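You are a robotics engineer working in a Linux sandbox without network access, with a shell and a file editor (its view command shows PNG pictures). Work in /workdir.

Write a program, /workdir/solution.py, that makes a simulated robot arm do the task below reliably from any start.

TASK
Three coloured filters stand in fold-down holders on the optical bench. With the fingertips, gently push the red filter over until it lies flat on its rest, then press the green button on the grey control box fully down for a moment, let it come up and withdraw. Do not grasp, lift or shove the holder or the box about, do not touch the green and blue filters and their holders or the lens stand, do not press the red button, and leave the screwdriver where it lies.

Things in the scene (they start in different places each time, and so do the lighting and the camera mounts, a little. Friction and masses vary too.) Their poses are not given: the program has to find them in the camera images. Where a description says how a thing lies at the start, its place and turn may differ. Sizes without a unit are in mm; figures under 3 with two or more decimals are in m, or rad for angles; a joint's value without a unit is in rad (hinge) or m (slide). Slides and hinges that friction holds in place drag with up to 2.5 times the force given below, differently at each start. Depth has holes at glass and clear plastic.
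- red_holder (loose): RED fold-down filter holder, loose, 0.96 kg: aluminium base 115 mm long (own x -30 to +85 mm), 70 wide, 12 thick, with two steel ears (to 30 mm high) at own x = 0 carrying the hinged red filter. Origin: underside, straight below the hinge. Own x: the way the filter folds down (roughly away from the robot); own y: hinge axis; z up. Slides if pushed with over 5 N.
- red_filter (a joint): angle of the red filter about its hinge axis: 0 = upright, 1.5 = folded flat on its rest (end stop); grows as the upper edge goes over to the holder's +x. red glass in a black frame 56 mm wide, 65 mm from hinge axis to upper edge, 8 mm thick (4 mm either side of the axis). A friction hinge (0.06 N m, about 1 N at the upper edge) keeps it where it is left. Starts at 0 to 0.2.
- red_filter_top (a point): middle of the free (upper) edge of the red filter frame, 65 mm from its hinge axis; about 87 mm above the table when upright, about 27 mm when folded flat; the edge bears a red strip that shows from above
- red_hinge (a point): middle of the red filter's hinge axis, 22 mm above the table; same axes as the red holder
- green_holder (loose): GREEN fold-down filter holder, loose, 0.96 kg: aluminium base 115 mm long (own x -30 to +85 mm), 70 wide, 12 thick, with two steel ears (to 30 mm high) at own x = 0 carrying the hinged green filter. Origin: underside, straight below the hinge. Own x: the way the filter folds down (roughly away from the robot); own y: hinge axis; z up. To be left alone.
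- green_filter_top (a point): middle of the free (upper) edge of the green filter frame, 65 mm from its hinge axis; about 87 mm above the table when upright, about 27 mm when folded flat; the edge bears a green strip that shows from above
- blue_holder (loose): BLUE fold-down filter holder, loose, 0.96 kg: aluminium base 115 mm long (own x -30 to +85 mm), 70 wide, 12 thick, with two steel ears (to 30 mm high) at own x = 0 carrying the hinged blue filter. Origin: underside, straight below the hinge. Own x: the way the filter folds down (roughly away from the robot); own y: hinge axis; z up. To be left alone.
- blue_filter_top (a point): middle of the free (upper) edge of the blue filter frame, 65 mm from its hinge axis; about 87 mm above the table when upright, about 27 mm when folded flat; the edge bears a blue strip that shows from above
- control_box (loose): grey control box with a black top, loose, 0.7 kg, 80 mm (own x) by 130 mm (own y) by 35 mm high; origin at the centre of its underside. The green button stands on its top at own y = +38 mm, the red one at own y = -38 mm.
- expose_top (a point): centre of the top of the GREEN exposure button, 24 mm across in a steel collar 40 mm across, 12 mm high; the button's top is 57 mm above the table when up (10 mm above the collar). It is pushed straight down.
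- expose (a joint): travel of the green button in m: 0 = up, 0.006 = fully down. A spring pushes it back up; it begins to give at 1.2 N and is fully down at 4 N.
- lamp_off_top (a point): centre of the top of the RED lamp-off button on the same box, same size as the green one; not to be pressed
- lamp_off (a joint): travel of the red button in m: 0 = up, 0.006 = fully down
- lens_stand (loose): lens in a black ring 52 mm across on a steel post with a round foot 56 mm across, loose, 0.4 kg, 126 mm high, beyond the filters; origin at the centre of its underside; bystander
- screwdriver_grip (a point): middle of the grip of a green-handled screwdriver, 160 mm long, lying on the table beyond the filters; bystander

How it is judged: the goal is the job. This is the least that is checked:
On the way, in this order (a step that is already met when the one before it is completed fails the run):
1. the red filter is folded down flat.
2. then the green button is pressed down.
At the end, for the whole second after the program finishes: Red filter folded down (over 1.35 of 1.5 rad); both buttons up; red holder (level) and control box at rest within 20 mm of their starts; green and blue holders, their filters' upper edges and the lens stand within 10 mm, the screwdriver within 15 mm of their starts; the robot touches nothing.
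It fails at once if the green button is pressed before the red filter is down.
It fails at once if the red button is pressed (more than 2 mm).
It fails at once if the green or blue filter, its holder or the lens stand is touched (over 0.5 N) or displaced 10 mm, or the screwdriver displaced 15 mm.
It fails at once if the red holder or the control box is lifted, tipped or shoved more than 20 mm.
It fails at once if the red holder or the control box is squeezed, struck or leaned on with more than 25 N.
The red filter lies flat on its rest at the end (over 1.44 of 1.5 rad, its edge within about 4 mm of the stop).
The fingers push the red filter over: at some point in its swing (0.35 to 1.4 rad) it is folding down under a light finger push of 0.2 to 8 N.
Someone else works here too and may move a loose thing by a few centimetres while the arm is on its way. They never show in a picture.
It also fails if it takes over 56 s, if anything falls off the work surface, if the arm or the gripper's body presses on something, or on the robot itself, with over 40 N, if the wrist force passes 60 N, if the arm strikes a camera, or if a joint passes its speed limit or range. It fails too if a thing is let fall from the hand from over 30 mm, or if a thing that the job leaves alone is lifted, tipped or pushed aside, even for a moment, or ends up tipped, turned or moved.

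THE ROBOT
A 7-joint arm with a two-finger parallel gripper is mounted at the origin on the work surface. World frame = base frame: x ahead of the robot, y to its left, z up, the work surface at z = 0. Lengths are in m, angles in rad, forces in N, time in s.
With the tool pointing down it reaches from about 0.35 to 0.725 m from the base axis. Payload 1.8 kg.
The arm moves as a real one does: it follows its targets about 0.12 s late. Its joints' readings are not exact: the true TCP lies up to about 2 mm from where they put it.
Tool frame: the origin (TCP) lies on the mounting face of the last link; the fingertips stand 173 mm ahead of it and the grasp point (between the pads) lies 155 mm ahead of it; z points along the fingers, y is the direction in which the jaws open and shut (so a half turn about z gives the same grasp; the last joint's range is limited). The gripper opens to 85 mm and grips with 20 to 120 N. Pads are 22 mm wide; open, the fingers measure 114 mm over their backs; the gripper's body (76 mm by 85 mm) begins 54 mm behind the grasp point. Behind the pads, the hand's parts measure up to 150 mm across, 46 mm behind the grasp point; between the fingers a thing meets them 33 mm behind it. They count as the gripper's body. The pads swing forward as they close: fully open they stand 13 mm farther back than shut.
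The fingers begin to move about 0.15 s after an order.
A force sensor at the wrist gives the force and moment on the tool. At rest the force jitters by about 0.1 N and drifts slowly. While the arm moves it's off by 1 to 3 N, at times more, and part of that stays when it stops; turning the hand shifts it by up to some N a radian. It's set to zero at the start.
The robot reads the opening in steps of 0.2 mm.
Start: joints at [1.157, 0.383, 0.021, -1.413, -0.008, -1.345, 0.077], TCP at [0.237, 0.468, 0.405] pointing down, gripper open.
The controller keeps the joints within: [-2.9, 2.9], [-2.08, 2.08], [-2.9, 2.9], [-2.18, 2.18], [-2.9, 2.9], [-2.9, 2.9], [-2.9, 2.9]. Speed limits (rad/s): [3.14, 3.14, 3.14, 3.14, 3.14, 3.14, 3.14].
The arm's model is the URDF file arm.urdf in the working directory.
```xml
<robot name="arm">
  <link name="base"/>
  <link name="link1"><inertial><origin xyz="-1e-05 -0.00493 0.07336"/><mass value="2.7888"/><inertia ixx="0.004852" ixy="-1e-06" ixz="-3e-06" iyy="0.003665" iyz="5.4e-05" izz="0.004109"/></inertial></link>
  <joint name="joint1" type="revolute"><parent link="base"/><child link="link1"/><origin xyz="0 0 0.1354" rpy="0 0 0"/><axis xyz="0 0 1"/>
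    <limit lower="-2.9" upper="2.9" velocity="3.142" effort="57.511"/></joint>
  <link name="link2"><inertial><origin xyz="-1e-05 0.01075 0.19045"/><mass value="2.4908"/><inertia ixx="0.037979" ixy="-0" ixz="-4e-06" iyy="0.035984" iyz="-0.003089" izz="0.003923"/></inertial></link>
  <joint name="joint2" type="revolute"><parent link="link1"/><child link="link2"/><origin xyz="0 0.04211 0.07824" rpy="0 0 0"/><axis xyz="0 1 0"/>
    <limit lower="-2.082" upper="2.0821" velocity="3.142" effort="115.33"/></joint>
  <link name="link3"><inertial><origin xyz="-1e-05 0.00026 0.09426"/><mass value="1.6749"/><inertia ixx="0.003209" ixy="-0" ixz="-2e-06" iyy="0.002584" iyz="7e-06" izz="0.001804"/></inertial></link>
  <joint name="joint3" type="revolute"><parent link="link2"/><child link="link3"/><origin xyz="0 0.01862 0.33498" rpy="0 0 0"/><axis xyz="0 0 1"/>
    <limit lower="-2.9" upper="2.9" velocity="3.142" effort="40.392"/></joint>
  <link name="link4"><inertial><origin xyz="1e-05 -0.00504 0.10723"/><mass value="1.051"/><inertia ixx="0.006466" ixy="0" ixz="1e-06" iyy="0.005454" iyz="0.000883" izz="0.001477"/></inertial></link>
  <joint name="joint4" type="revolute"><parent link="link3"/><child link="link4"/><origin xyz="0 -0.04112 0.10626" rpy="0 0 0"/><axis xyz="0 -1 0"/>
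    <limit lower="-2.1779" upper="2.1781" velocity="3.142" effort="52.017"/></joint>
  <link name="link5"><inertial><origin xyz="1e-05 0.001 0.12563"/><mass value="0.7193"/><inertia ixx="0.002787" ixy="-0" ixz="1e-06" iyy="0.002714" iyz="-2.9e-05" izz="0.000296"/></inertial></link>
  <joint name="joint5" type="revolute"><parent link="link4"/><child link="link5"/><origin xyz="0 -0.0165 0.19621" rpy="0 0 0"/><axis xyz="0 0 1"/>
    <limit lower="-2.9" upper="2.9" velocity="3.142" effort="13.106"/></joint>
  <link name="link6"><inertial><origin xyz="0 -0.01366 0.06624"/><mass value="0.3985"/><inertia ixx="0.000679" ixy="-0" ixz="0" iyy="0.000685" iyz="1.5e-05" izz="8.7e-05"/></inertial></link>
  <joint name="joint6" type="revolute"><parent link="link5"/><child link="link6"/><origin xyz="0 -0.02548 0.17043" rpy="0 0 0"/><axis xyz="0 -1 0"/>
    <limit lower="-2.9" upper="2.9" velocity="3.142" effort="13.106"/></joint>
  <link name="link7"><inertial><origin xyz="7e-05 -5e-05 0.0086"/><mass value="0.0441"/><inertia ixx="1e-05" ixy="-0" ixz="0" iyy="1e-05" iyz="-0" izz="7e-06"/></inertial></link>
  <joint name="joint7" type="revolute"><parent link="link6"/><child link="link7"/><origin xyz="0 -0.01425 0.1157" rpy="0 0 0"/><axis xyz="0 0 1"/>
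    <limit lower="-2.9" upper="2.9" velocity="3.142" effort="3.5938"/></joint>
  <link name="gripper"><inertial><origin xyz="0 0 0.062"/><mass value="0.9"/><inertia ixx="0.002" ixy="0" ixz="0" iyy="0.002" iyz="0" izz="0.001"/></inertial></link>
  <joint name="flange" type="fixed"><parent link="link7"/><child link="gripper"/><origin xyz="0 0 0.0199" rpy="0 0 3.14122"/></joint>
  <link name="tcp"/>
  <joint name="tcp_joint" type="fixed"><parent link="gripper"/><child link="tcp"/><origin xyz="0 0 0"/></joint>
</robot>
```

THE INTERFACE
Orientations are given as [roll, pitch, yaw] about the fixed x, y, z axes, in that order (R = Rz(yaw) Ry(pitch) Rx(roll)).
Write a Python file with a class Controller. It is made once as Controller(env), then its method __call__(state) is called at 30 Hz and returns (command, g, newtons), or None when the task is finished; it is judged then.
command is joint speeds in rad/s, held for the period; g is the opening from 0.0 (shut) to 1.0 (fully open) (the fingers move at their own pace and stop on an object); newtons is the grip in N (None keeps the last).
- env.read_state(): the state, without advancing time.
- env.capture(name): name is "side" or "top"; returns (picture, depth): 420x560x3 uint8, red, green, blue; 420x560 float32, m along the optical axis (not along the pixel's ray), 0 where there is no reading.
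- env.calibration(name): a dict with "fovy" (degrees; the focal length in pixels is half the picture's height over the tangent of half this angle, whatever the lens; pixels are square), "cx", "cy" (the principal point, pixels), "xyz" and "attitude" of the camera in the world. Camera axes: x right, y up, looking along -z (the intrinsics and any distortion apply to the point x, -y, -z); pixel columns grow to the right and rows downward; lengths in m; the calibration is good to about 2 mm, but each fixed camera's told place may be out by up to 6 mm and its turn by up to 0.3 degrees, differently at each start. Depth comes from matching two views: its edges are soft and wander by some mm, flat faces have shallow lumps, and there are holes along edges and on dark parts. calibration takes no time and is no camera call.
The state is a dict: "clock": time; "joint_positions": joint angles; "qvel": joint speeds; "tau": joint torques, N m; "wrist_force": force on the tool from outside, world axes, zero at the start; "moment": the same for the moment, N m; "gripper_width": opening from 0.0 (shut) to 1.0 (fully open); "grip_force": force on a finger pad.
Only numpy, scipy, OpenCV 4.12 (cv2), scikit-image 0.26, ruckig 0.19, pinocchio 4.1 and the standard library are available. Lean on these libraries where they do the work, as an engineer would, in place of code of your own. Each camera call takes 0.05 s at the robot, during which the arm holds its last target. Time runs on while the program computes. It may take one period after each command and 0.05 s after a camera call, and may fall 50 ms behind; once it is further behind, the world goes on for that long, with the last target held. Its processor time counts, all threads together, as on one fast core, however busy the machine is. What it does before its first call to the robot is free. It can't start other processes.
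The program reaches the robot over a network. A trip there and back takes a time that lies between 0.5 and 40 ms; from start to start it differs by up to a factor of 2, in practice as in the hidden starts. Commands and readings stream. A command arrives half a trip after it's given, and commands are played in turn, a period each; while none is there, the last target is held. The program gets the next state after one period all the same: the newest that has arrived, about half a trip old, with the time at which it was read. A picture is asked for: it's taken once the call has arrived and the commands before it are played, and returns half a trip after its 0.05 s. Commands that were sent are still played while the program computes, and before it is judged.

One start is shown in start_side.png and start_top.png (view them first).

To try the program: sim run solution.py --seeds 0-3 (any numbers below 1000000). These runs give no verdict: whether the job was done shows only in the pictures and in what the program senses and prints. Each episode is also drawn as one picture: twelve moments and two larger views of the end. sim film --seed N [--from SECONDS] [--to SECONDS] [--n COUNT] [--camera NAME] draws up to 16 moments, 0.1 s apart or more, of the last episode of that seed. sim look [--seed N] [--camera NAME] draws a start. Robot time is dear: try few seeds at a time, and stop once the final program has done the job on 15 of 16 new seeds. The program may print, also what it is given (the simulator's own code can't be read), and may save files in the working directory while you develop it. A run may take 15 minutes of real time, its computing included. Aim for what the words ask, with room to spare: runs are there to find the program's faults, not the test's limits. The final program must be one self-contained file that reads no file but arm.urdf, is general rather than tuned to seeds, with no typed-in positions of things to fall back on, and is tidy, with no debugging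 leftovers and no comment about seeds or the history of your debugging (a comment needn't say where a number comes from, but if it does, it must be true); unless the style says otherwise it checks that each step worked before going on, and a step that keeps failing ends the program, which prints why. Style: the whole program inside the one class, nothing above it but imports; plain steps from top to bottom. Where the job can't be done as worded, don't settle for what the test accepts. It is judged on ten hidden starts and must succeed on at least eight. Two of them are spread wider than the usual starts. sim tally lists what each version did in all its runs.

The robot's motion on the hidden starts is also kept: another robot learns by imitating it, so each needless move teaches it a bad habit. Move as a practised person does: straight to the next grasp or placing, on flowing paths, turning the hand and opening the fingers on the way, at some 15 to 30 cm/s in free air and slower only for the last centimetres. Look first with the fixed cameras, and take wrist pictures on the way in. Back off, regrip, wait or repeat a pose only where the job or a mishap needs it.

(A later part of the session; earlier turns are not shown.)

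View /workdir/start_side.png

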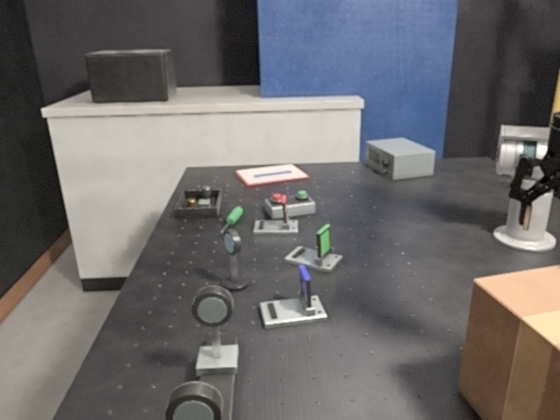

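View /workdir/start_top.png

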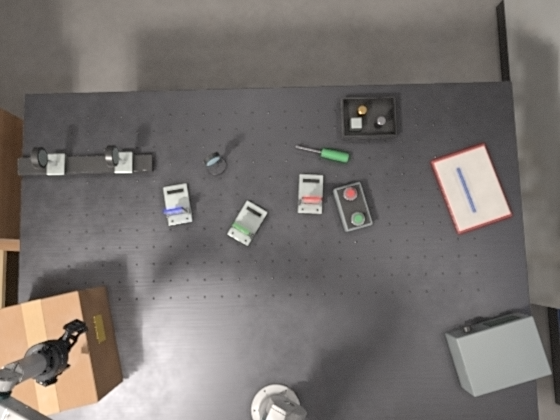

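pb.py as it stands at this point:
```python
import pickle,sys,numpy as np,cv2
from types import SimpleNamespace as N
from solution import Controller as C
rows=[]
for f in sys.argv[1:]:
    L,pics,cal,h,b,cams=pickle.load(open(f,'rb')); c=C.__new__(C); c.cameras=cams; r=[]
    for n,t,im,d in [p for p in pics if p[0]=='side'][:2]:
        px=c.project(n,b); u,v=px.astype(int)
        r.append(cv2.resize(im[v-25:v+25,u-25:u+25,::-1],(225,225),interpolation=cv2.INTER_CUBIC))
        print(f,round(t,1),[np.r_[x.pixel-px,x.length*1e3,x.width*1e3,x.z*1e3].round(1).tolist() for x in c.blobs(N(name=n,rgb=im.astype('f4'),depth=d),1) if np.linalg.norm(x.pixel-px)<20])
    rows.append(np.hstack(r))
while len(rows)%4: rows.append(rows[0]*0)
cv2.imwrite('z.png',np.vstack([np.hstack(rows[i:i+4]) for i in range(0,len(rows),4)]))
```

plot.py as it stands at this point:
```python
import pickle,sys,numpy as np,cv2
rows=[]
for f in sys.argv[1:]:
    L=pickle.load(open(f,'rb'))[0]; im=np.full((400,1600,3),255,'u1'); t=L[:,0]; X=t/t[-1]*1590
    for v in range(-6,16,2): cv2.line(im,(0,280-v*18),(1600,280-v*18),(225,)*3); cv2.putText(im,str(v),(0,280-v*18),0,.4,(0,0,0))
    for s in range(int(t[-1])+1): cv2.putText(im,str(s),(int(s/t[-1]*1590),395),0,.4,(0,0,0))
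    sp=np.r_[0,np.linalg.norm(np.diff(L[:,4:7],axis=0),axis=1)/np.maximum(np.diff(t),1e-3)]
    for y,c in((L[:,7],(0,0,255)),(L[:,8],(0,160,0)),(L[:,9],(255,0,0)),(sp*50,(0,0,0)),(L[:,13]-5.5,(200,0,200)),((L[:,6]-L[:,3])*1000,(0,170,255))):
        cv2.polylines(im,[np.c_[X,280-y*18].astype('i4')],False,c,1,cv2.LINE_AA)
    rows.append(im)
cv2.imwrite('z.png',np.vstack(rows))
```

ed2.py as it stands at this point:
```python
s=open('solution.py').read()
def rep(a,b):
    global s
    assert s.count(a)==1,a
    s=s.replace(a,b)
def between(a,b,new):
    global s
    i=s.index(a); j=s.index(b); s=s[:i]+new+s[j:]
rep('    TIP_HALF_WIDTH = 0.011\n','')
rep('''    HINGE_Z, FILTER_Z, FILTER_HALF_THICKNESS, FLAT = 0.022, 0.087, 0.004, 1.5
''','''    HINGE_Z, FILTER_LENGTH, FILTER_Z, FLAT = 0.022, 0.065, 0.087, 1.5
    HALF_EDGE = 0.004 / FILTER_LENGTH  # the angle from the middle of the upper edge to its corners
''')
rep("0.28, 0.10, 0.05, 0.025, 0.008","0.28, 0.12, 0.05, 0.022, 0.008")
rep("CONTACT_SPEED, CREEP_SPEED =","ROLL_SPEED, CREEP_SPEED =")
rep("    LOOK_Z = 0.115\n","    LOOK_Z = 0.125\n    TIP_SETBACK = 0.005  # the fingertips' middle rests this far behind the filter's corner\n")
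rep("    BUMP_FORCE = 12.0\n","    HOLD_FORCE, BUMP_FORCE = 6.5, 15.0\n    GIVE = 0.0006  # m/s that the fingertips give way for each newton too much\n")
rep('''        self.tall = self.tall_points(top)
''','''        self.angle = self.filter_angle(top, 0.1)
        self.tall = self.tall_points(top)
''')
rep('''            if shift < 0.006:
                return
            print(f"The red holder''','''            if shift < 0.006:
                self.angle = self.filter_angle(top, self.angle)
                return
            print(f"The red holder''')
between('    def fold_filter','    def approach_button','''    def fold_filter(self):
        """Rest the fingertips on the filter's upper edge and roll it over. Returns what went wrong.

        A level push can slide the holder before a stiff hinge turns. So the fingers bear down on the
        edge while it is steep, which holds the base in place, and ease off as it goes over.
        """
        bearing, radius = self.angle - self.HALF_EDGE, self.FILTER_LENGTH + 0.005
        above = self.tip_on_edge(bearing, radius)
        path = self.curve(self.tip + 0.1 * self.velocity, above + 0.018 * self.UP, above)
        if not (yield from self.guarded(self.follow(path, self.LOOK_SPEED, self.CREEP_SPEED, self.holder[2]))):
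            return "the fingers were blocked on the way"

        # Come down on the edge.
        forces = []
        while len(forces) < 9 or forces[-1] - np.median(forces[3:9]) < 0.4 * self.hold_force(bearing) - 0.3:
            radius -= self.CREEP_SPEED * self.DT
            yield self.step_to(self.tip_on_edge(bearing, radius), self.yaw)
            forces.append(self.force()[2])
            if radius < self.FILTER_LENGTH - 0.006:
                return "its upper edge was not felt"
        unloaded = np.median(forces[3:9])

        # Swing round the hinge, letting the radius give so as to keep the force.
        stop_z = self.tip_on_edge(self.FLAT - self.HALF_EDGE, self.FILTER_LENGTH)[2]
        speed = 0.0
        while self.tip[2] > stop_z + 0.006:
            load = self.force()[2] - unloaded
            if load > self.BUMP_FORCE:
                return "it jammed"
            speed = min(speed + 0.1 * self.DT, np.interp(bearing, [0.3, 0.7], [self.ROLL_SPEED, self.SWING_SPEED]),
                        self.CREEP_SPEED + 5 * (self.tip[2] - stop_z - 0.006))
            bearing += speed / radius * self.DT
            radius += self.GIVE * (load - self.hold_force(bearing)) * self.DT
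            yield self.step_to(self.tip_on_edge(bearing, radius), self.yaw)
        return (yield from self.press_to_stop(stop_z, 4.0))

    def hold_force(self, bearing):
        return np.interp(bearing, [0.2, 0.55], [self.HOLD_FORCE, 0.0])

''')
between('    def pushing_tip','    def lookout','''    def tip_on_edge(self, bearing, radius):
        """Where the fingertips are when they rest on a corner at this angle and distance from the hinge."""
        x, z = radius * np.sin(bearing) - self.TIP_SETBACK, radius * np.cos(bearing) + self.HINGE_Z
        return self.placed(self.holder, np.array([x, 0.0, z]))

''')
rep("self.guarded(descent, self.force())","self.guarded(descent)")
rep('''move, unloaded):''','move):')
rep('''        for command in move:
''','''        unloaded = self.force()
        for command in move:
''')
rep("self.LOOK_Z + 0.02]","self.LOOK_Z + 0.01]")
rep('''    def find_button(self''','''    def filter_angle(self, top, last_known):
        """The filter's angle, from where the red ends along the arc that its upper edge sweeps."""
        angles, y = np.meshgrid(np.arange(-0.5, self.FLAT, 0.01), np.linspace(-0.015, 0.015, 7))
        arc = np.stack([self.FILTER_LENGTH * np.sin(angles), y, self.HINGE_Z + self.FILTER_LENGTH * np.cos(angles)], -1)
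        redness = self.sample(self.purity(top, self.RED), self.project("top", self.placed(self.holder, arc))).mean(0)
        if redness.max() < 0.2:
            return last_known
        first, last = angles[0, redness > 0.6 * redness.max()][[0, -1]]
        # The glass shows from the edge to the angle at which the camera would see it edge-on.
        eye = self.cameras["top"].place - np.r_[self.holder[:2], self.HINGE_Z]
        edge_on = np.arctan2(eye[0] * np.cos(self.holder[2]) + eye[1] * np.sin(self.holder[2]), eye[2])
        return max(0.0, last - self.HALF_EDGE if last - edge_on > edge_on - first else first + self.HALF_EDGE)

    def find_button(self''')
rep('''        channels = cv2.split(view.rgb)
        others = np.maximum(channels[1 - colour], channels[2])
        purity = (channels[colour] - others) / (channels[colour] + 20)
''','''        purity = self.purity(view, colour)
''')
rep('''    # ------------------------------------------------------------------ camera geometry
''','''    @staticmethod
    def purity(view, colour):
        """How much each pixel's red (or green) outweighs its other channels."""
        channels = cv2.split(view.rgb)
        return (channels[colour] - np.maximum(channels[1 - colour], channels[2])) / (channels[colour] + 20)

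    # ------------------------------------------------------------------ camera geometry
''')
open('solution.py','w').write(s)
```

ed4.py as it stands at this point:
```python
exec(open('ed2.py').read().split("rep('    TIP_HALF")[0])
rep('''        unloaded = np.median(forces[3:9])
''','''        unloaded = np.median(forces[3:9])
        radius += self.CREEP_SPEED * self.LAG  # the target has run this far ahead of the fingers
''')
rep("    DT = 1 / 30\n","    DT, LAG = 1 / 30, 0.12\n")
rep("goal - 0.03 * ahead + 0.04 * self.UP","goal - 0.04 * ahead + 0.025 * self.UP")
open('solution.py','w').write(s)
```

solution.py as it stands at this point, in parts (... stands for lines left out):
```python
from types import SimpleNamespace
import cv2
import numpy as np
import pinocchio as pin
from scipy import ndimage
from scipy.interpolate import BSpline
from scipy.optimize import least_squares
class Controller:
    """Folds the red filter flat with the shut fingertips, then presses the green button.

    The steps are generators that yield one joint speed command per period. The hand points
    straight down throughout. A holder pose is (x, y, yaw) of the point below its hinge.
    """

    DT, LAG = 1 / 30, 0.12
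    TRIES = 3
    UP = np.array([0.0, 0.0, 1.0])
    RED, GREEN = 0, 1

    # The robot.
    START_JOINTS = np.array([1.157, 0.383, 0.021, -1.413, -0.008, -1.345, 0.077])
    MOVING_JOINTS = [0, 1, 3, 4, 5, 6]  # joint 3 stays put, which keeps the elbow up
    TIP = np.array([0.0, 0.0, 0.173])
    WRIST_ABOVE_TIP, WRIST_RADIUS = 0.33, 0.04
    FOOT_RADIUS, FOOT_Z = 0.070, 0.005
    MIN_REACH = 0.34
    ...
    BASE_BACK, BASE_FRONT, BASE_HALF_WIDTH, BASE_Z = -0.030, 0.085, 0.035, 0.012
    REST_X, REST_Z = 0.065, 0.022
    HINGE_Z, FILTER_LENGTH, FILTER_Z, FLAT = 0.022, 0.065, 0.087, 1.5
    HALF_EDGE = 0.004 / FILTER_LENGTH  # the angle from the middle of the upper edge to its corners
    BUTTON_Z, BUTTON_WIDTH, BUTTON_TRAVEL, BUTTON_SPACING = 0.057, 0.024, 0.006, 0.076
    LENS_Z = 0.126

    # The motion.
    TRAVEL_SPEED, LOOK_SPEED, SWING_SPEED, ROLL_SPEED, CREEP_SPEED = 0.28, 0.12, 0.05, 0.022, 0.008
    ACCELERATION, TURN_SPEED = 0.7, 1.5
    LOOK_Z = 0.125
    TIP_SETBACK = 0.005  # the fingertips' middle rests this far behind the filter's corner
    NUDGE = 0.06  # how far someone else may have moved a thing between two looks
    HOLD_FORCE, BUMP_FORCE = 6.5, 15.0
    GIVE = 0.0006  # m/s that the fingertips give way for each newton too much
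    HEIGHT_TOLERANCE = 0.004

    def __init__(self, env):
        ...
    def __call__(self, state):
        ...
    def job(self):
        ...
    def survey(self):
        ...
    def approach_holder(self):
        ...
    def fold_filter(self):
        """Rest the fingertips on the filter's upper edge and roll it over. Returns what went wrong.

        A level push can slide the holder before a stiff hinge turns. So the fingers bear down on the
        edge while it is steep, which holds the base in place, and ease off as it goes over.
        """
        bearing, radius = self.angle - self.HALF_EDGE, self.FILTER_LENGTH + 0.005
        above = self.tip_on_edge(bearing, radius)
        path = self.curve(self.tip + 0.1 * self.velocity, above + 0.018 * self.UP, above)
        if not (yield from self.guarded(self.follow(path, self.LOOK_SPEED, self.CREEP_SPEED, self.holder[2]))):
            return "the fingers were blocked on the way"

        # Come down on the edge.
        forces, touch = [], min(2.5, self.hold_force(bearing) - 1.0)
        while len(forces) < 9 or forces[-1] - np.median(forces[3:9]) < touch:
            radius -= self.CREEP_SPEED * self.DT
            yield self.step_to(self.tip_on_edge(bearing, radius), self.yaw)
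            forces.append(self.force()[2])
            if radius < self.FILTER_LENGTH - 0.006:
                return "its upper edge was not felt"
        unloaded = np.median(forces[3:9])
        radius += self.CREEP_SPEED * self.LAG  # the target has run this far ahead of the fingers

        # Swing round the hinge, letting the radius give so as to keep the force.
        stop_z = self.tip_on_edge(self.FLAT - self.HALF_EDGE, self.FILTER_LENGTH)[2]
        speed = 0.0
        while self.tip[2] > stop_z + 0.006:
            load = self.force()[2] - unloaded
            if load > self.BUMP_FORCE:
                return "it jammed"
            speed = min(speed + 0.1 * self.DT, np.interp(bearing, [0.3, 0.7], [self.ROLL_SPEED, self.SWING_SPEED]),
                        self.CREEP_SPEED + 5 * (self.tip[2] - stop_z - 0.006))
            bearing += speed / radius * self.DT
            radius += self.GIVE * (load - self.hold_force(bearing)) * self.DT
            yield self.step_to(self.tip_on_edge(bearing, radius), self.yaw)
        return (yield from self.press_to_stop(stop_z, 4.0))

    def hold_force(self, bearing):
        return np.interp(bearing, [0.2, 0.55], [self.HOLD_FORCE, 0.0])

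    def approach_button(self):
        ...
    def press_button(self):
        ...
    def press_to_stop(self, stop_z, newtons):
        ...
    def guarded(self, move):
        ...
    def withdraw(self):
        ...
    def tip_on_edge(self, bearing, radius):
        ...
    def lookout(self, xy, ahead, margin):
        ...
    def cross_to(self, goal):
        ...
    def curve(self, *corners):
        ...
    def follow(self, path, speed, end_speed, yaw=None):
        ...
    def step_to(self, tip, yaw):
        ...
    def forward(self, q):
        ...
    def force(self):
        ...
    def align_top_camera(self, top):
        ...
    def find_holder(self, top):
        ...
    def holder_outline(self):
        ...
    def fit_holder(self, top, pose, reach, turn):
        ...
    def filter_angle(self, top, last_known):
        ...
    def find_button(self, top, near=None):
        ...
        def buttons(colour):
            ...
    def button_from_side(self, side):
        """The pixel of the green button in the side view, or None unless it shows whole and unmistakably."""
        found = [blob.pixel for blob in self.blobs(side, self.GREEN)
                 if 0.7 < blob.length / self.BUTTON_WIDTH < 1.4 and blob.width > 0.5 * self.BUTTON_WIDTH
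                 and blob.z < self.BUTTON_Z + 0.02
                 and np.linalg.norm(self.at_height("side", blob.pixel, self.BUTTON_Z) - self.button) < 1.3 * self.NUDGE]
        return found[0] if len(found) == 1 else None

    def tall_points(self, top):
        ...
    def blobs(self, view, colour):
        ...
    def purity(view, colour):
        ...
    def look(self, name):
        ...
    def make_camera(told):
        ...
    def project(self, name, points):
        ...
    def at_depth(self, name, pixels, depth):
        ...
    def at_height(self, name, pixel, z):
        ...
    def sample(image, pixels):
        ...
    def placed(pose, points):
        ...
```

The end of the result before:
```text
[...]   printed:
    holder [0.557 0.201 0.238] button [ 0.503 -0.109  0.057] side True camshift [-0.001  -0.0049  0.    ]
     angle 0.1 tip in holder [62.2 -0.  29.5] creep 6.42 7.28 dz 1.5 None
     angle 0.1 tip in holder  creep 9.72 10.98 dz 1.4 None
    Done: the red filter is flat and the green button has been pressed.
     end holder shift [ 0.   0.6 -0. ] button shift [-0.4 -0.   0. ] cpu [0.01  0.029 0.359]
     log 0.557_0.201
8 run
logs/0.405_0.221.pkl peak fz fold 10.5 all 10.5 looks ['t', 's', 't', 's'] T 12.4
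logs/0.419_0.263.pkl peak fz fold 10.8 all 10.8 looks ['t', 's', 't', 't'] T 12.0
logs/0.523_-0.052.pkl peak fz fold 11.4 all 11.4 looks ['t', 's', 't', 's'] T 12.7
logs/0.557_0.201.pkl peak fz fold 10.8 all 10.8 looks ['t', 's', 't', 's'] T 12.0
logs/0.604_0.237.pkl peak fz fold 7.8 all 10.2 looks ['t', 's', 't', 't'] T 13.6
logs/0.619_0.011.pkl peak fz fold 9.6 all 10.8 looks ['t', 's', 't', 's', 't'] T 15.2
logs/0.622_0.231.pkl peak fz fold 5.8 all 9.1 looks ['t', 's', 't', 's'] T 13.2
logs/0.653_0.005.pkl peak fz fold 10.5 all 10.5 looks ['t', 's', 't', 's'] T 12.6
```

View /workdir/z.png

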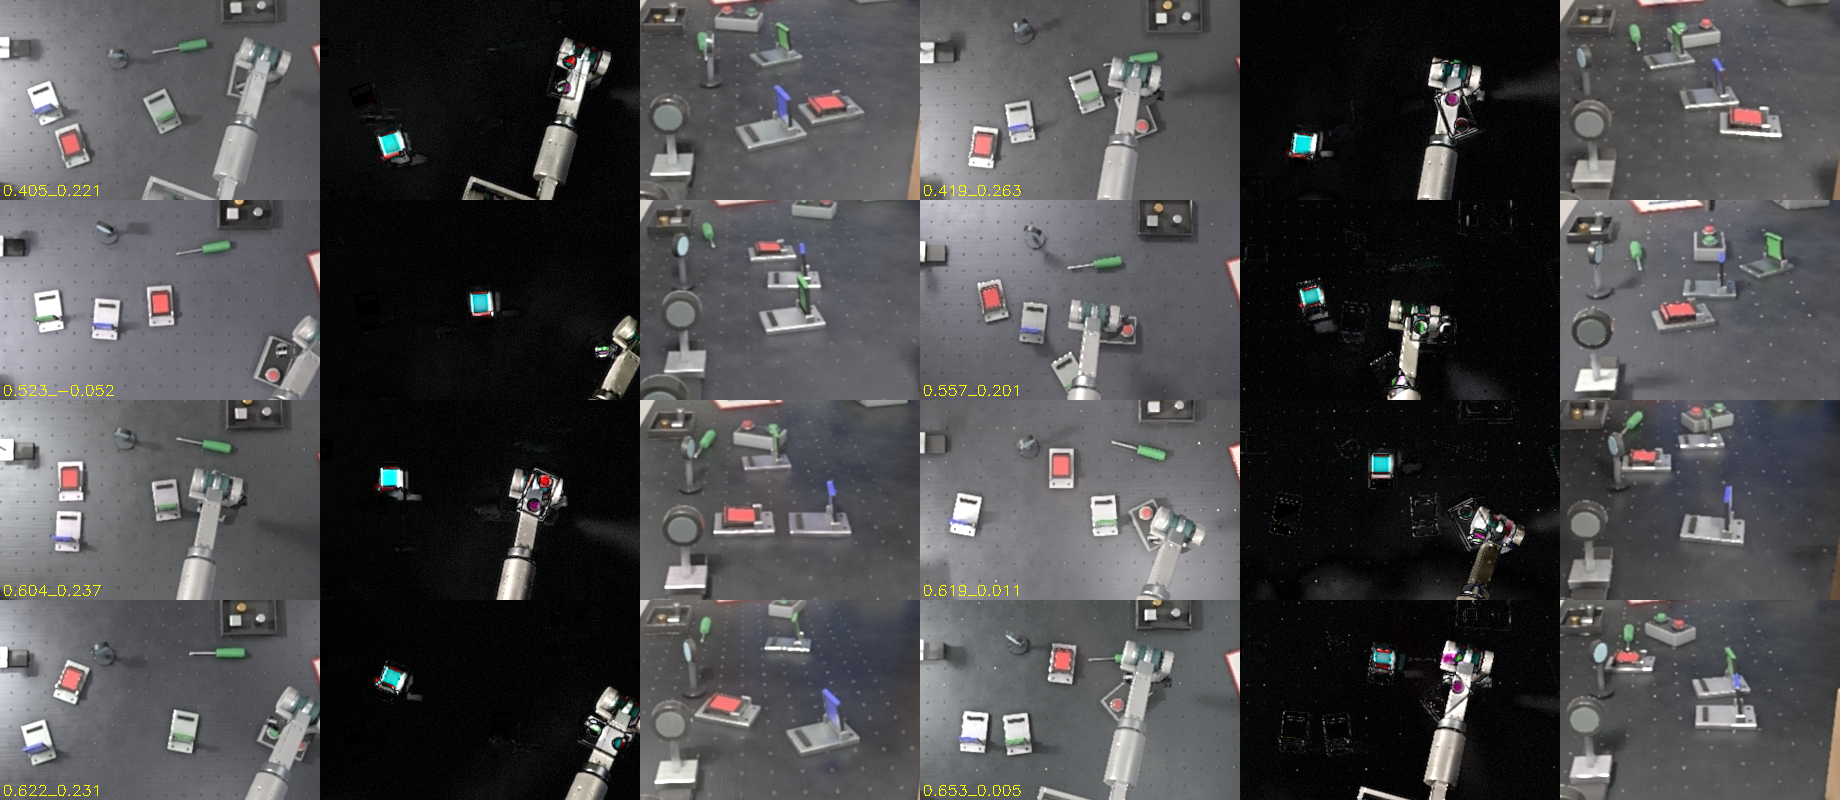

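```bash
cd /workdir; python pb.py logs/*; cp z.png z2.png; python plot.py logs/0.622* logs/0.523* logs/0.604*; python - <<'E'
import pickle,numpy as np,glob
np.set_printoptions(precision=2,suppress=True,linewidth=200)
for f in sorted(glob.glob('logs/*')):
    L=pickle.load(open(f,'rb'))[0]; i=np.nonzero((L[:,9]>2.5)&(L[:,3]<.089))[0][0]
    print(f,'touch z',(L[i,6]*1e3).round(1)); 
    if '0.523' in f or '0.622' in f: print(np.c_[L[:,0],L[:,[1,3,4,6]]*1e3,L[:,7:10]][i-6:i+24])
E
```

View /workdir/z.png

View /workdir/z2.png

```text
logs/0.405_0.221.pkl 0.0 [[-0.0, -0.0, 20.0, 15.9, 55.6]]
logs/0.405_0.221.pkl 9.8 [[0.0, -0.0, 19.6, 17.4, 55.5]]
logs/0.419_0.263.pkl 0.0 [[-3.5, 3.1, 70.1, 27.4, 88.9]]
logs/0.419_0.263.pkl 12.0 [[-3.0, 2.9, 72.4, 31.3, 85.1]]
logs/0.523_-0.052.pkl 0.0 [[-0.0, -0.0, 20.8, 13.8, 55.7]]
logs/0.523_-0.052.pkl 10.1 [[-0.0, -0.4, 21.0, 17.0, 58.1]]
logs/0.557_0.201.pkl 0.0 [[-0.2, 0.0, 26.7, 21.9, 49.3]]
logs/0.557_0.201.pkl 9.3 [[-0.2, 0.2, 26.3, 22.5, 46.6]]
logs/0.604_0.237.pkl 0.0 [[3.8, 6.8, 53.2, 22.5, 52.1]]
logs/0.604_0.237.pkl 13.7 [[5.2, 6.9, 49.5, 22.7, 53.1]]
logs/0.619_0.011.pkl 0.0 [[0.0, 0.0, 22.6, 18.8, 59.5], [-8.8, 7.0, 20.7, 18.0, 80.2]]
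logs/0.619_0.011.pkl 10.8 [[0.0, -0.1, 22.6, 19.6, 56.1], [-8.8, 7.0, 22.1, 18.9, 48.6]]
logs/0.622_0.231.pkl 0.0 [[0.0, 0.0, 23.6, 16.7, 52.3]]
logs/0.622_0.231.pkl 10.6 [[0.1, 0.1, 23.4, 17.6, 50.0]]
logs/0.653_0.005.pkl 0.0 [[0.0, -0.0, 27.7, 23.7, 54.3]]
logs/0.653_0.005.pkl 10.0 [[0.2, 0.4, 28.9, 27.2, 48.6]]
logs/0.405_0.221.pkl touch z 88.3
logs/0.419_0.263.pkl touch z 88.2
logs/0.523_-0.052.pkl touch z 88.5
[[  3.78 515.66  87.96 517.13  90.08  -0.05   0.19   0.07]
 [  3.82 515.67  87.7  516.88  89.63  -0.04   0.15   0.03]
 [  3.85 515.68  87.43 516.65  89.19   0.31   0.14   0.25]
 [  3.88 515.69  87.16 516.49  88.82   0.03   0.14   0.6 ]
 [  3.92 515.7   86.9  516.43  88.52  -0.18   0.02   2.06]
 [  3.95 515.71  86.63 516.42  88.53  -0.24   0.25   2.09]
 [  3.98 515.78  87.55 516.41  88.46  -0.17   0.25   3.98]
 [  4.02 516.01  87.53 516.41  88.43  -0.38   0.32   4.52]
 [  4.05 516.34  87.53 516.41  88.38  -0.08   0.59   6.01]
 [  4.08 516.78  87.54 516.43  88.41  -0.14   0.44   5.88]
 [  4.12 517.34  87.54 516.41  88.4   -0.43   0.43   5.97]
 [  4.15 518.    87.55 516.4   88.38  -0.3    0.55   6.18]
 [  4.18 518.73  87.57 516.4   88.34  -0.72   0.8    7.48]
 [  4.22 519.47  87.62 516.41  88.3   -0.62   0.9    9.4 ]
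 [  4.25 520.2   87.67 516.4   88.27  -0.59   0.69   9.79]
 [  4.28 520.93  87.72 516.4   88.29  -0.52   0.75   9.83]
 [  4.32 521.67  87.76 516.44  88.27  -1.55   1.2   10.23]
 [  4.35 522.41  87.82 516.49  88.26  -2.71   0.96  11.38]
 [  4.38 523.14  87.87 516.86  88.26  -2.74   0.87  11.27]
 [  4.42 523.88  87.9  517.55  88.28  -2.36   0.56  10.62]
 [  4.45 524.62  87.91 518.27  88.29  -2.22   0.74  10.46]
 [  4.48 525.35  87.92 518.96  88.26  -1.95   0.49  10.22]
 [  4.52 526.09  87.91 519.67  88.23  -2.42   0.85   9.95]
 [  4.55 526.82  87.89 520.4   88.22  -2.03   1.08   9.87]
 [  4.58 527.56  87.85 521.11  88.19  -1.54   1.05   9.53]
 [  4.62 528.29  87.8  521.84  88.13  -1.81   1.22   9.38]
 [  4.65 529.02  87.74 522.56  88.08  -1.76   1.65   9.07]
 [  4.68 529.75  87.67 523.29  88.03  -2.02   2.27   8.62]
 [  4.72 530.48  87.58 524.04  87.96  -2.14   1.54   8.62]
 [  4.75 531.21  87.5  524.78  87.88  -2.     1.43   8.94]]
logs/0.557_0.201.pkl touch z 88.4
logs/0.604_0.237.pkl touch z 88.8
logs/0.619_0.011.pkl touch z 88.8
logs/0.622_0.231.pkl touch z 88.3
[[  3.77 621.8   87.54 622.89  90.08   0.38  -0.24   0.58]
 [  3.8  621.78  87.28 622.8   89.75   0.07  -0.63   0.52]
 [  3.83 621.76  87.01 622.47  89.24   0.52  -0.23   0.72]
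 [  3.87 621.74  86.75 622.22  88.74  -0.03  -0.41  -0.28]
 [  3.9  621.72  86.48 622.2   88.44   0.04   0.12   1.6 ]
 [  3.93 621.7   86.21 622.21  88.47  -0.05   0.09   1.93]
 [  3.97 621.87  87.11 622.21  88.3   -0.13   0.55   3.71]
 [  4.   622.07  87.03 622.22  88.27  -0.02   0.33   3.62]
 [  4.03 622.38  86.96 622.32  88.22   0.06   0.83   4.52]
 [  4.07 622.79  86.88 622.41  88.21   0.18   0.98   4.16]
 [  4.1  623.3   86.78 622.39  88.21   0.32   0.84   4.21]
 [  4.13 623.91  86.67 622.48  88.11   0.99   1.14   4.68]
 [  4.17 624.59  86.57 622.39  87.68  -0.17   1.03   5.77]
 [  4.2  625.26  86.44 622.73  87.4    1.51   1.03   4.85]
 [  4.23 625.93  86.31 622.28  86.64  -0.09   1.73   5.06]
 [  4.27 626.6   86.17 622.31  85.93  -0.15   1.62   4.86]
 [  4.3  627.27  86.01 622.64  85.5    0.22   1.35   4.09]
 [  4.33 627.93  85.83 623.16  85.25   0.57   1.42   4.19]
 [  4.37 628.59  85.65 623.93  85.1    0.77   1.57   4.07]
 [  4.4  629.25  85.46 624.66  84.97   0.5    1.34   4.12]
 [  4.43 629.91  85.27 625.42  84.82   0.58   0.89   4.2 ]
 [  4.47 630.57  85.05 626.04  84.59   0.37   1.22   2.77]
 [  4.5  631.22  84.82 626.6   84.24  -0.1    1.38   2.52]
 [  4.53 631.86  84.55 626.91  83.71  -1.32   0.82   1.16]
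 [  4.57 632.49  84.26 627.07  83.09  -0.55   0.61  -0.25]
 [  4.6  633.12  83.97 627.38  82.71  -0.87   0.85   0.02]
 [  4.63 633.76  83.67 627.98  82.56  -0.72   0.73  -0.  ]
 [  4.67 634.38  83.37 628.52  82.41  -1.13   0.6   -0.16]
 [  4.7  635.01  83.07 629.08  82.26  -0.58   0.49  -0.19]
 [  4.73 635.64  82.76 629.83  82.06  -0.72   0.59  -0.04]]
logs/0.653_0.005.pkl touch z 88.3
```

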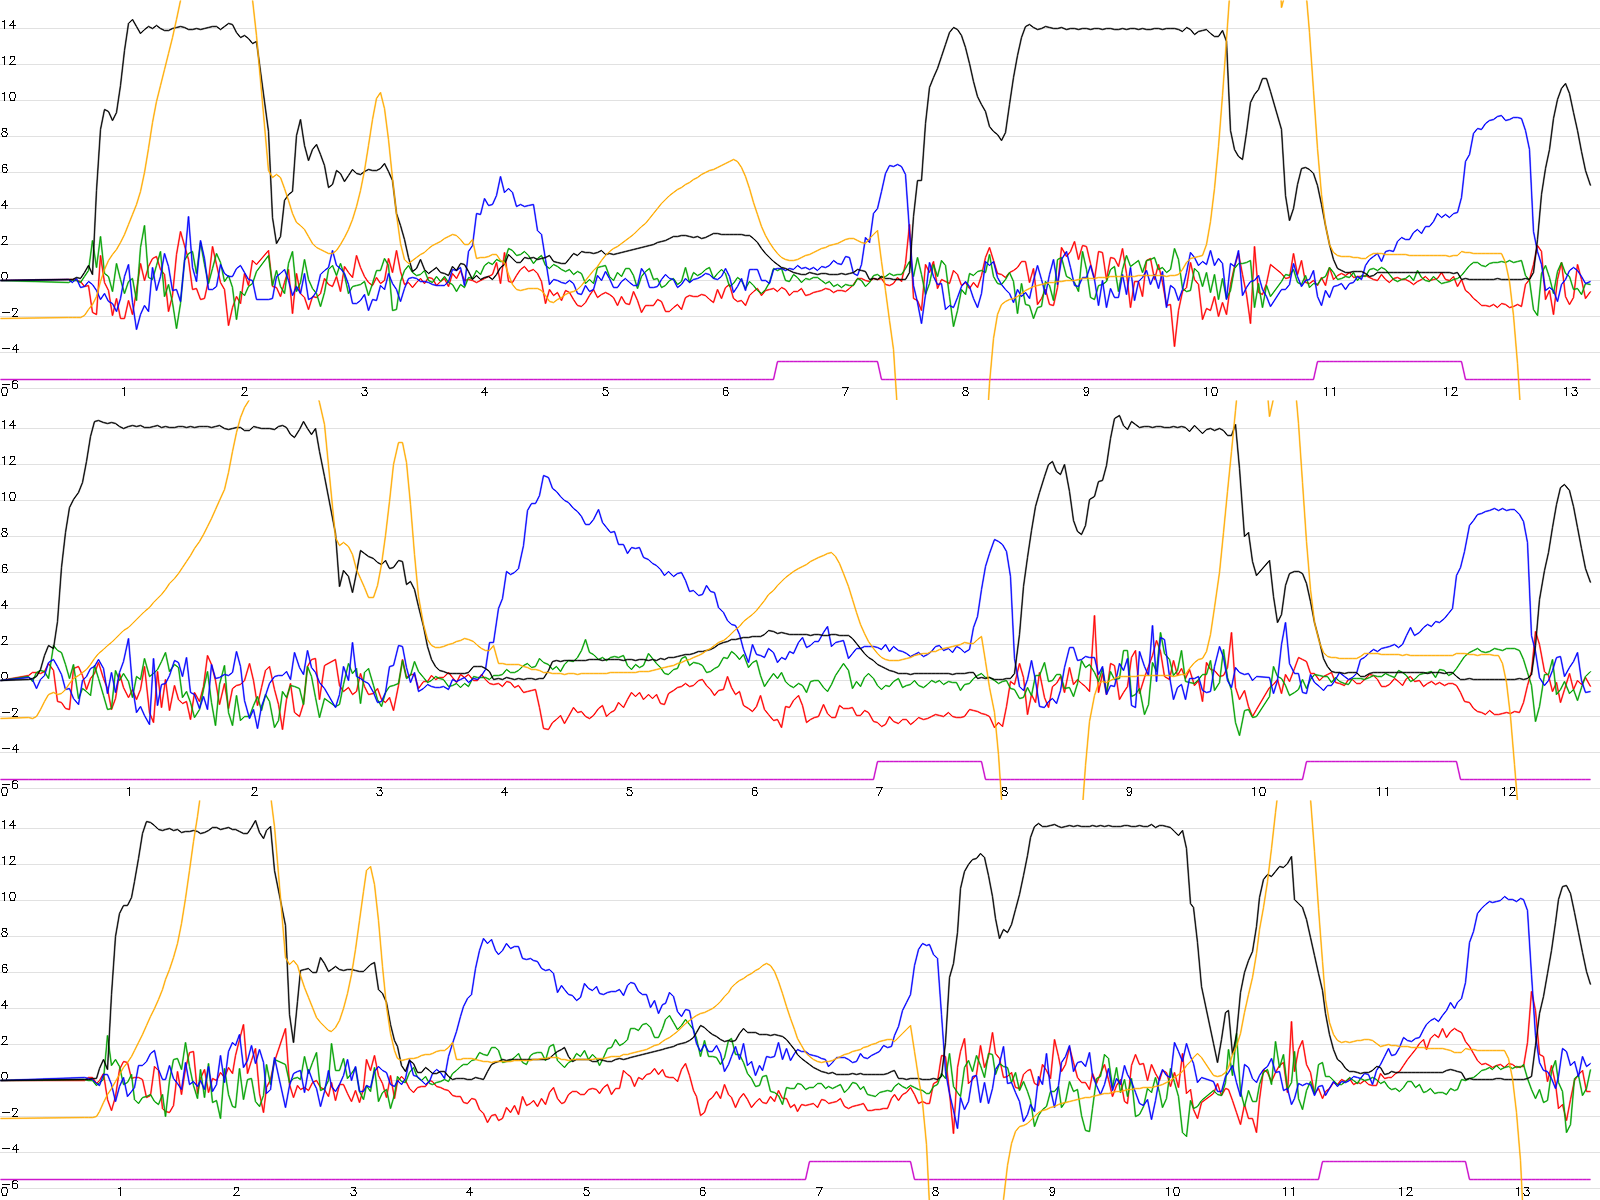

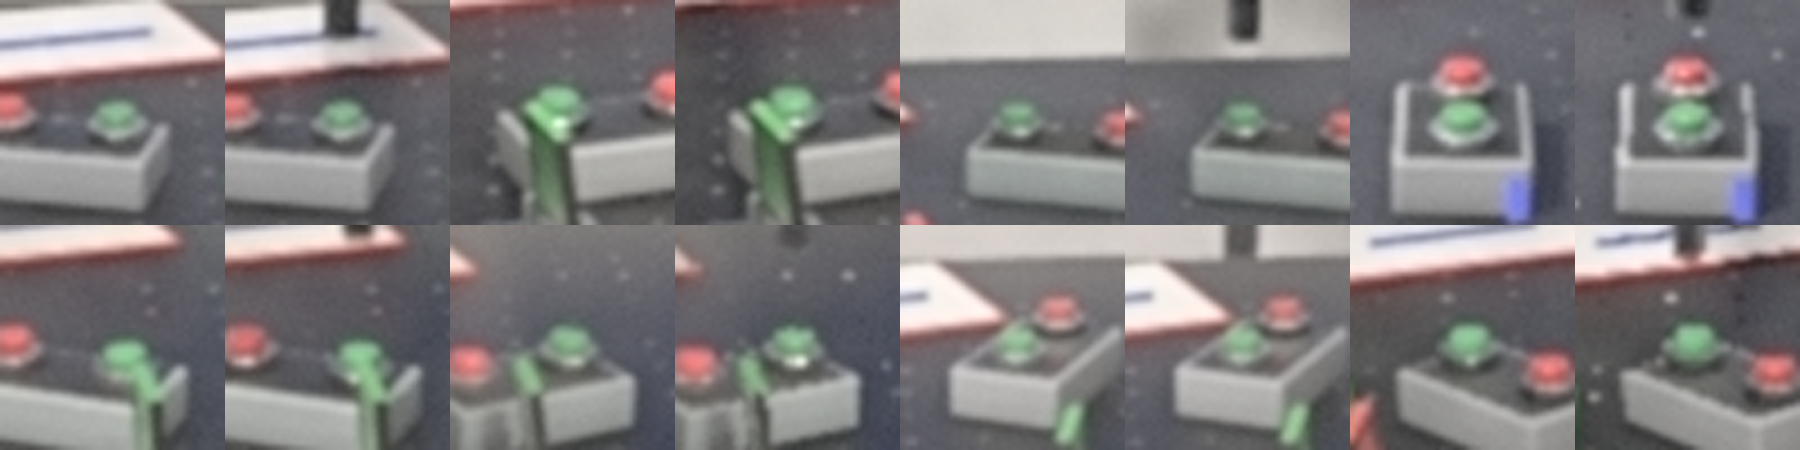

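```bash
cd /workdir; cat > mom.py <<'E'
import pickle,numpy as np,glob,sys
np.set_printoptions(precision=1,suppress=True,linewidth=200)
for f in sys.argv[1:]:
    L,_,_,h,*_=pickle.load(open(f,'rb')); i=np.nonzero((L[:,9]>2.5)&(L[:,3]<.089))[0][0]
    c,s=np.cos(h[2]),np.sin(h[2]); R=np.array([[c,s,0],[-s,c,0],[0,0,1]])
    def off(a,b):
        F=R@(L[a,7:10].mean(0)-L[b,7:10].mean(0)); M=R@(L[a,10:13].mean(0)-L[b,10:13].mean(0))
        return np.array([(-.173*F[0]-M[1])/F[2],(M[0]-.173*F[1])/F[2]])*1e3
    cr=np.nonzero(np.diff(L[:,13])<0)[0]; st=np.nonzero(np.diff(L[:,13])>0)[0]
    print(f,'touch',off(slice(i+1,i+8),slice(i-10,i-4)),'roll',off(slice(i+10,i+30),slice(i-10,i-4)),'rest',off(slice(cr[0]+1,cr[0]+5),slice(cr[0]-12,cr[0]-6)),'button',off(slice(cr[-1]+3,cr[-1]+13),slice(st[-1]+5,st[-1]+11)))
E
python mom.py logs/* old/0.499_0.018.pkl old/0.51[34]* old/0.526*
```

```text
logs/0.405_0.221.pkl touch [8.7 8.4] roll [5.  3.2] rest [-0.7 -5. ] button [5.6 8.6]
logs/0.419_0.263.pkl touch [  0.4 -10.3] roll [11.4 -2.7] rest [ 3.7 -2.8] button [0.5 5.7]
logs/0.523_-0.052.pkl touch [13.  -3.5] roll [9.9 0.5] rest [-3.8  2.8] button [ 5.  -2.3]
logs/0.557_0.201.pkl touch [14.  -1.8] roll [ 6. -1.] rest [-21.7   6.7] button [ 3.6 -7.7]
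logs/0.604_0.237.pkl touch [10.3  2.4] roll [4.8 8.2] rest [-9.7 -9.2] button [5.9 5.9]
logs/0.619_0.011.pkl touch [-2.  10.6] roll [-0.8  0.1] rest [-10.7   3.3] button [ 4.2 -0.2]
logs/0.622_0.231.pkl touch [-9.2 -4.8] roll [-2.2 21.7] rest [ 6.9 -7.2] button [-1.9  9.3]
logs/0.653_0.005.pkl touch [ 2.9 -2. ] roll [7.8 0.9] rest [ 0.6 -1.1] button [-6.3  2.2]
old/0.499_0.018.pkl touch [ 7.1 -8.7] roll [  9.2 -11.8] rest [15.7  1.8] button [-3.4  5. ]
old/0.513_0.247.pkl touch [ 6.2 -1. ] roll [ 8.4 -0.3] rest [ 2.8 -6.5] button [4.5 0.4]
old/0.514_0.038.pkl touch [ 4.  -2.4] roll [12.1 -5.5] rest [ 3.1 -1.2] button [-3.7 -0.3]
old/0.526_0.383.pkl touch [14.2 -2.1] roll [ 7.3 -4.4] rest [3.8 6.2] button [ 2.2 11.6]
```

```bash
cd /workdir; cat > ed6.py <<'E'
exec(open('ed2.py').read().split("rep('    TIP_HALF")[0])
rep("TIP_SETBACK = 0.005","TIP_SETBACK = 0.002")
rep("    DT, LAG = 1 / 30, 0.12\n","    DT = 1 / 30\n    LAG = 0.2  # from a command until its effect is read\n")
rep("[self.HOLD_FORCE, 0.0]","[self.HOLD_FORCE, 1.0]")
rep("self.hold_force(bearing) - 1.0)","self.hold_force(bearing) - 2.0)")
rep('''        return found[0] if len(found) == 1 else None
''','''        if len(found) > 1:
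            found = [pixel for pixel in found if np.linalg.norm(pixel - self.project("side", self.button)) < 1.0]
        return found[0] if found else None
''')
open('solution.py','w').write(s)
E
python ed6.py; cat solution.py tail.py > fake.py; cat >> fake.py <<'E'
Dev = Controller
class Controller(Dev):
    n=m=0
    def fold_filter(s):
        if s.n==0:
            d={513:-.022,526:.016,499:.030}.get(int(round(s.h0[0]*1e3)),.016); s.holder=s.holder+[d,0,0]; print(' late holder error',d)
        s.n+=1; print(' fold at angle',s.angle)
        return (yield from super().fold_filter())
    def press_button(s):
        if s.m==0: s.button=s.button+[-.02,.03,0]
        s.m+=1
        return (yield from super().press_button())
E
mv logs/* old/; sim run fake.py --seeds 0,6,2 | grep -v drawn; python plot.py logs/*
```

View /workdir/z.png

```text
seed 0: ran (22.37 s, 0.24 s of it while the program computed)
  peaks (forces smoothed over 0.04 s; joint_speed as a share of its limit): {'wrist_N': 9.49, 'joint_speed': 0.34}
  printed:
    holder [ 0.513  0.247 -0.375] button [ 0.573 -0.124  0.057] side True camshift [-0.0041 -0.0041  0.    ]
     late holder error -0.022
     fold at angle 0.05769230769230828
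    Folding the filter: its upper edge was not felt.
    The red holder has moved by 22 mm.
     fold at angle 0.05769230769230828
     angle 0.06 tip in holder [65.3 -0.  29.6] creep 9.79 10.66 dz 1.4 None
     angle 0.06 tip in holder  creep 13.29 15.56 dz -7.5 no end stop was felt
    Pressing the button: no end stop was felt.
    The green button has moved by 36 mm.
     angle 0.06 tip in holder  creep 18.65 19.92 dz 1.6 None
    Done: the red filter is flat and the green button has been pressed.
     end holder shift [  1.1   1.2 -25. ] button shift [-0.1  0.2  0. ] cpu [0.027 0.094 0.574]
     log 0.513_0.247
seed 6: ran (27.02 s, 0.19 s of it while the program computed)
  peaks (forces smoothed over 0.04 s; joint_speed as a share of its limit): {'wrist_N': 8.93, 'joint_speed': 0.34}
  printed:
    holder [ 0.526  0.383 -0.112] button [ 0.645 -0.198  0.057] side True camshift [0.0026 0.0038 0.    ]
     late holder error 0.016
     fold at angle 0.04769230769230827
     angle 0.05 tip in holder [62.6 -0.  22.5] creep 6.01 7.74 dz -7.5 no end stop was felt
    Folding the filter: no end stop was felt.
    The red holder has moved by 16 mm.
     fold at angle 0.4576923076923086
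     angle 0.46 tip in holder [64.7 -0.  29.4] creep 13.53 14.4 dz 1.6 None
     angle 0.46 tip in holder  creep 17.86 20.12 dz -7.5 no end stop was felt
    Pressing the button: no end stop was felt.
    The green button has moved by 36 mm.
     angle 0.46 tip in holder  creep 23.29 24.56 dz 1.8 None
    Done: the red filter is flat and the green button has been pressed.
     end holder shift [ 1.  0. -0.] button shift [ 0.6 -0.   0. ] cpu [0.031 0.089 0.412]
     log 0.526_0.383
seed 2: ran (22.9 s, 0.16 s of it while the program computed)
  peaks (forces smoothed over 0.04 s; joint_speed as a share of its limit): {'wrist_N': 9.5, 'joint_speed': 0.24}
  printed:
    holder [ 0.499  0.018 -0.125] button [ 0.555 -0.26   0.057] side True camshift [-0.0066 -0.0014  0.    ]
     late holder error 0.03
     fold at angle 0.16769230769230836
    Folding the filter: its upper edge was not felt.
    The red holder has moved by 29 mm.
     fold at angle 0.14769230769230834
     angle 0.15 tip in holder [63.5 -0.  29.7] creep 10.68 11.51 dz 1.3 None
     angle 0.15 tip in holder  creep 13.84 16.11 dz -7.5 no end stop was felt
    Pressing the button: no end stop was felt.
    The green button has moved by 36 mm.
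     angle 0.15 tip in holder  creep 19.18 20.44 dz 1.7 None
    Done: the red filter is flat and the green button has been pressed.
     end holder shift [ 0.  -0.6 -0. ] button shift [0.1 0.2 0. ] cpu [0.046 0.094 0.374]
     log 0.499_0.018
3 run
```

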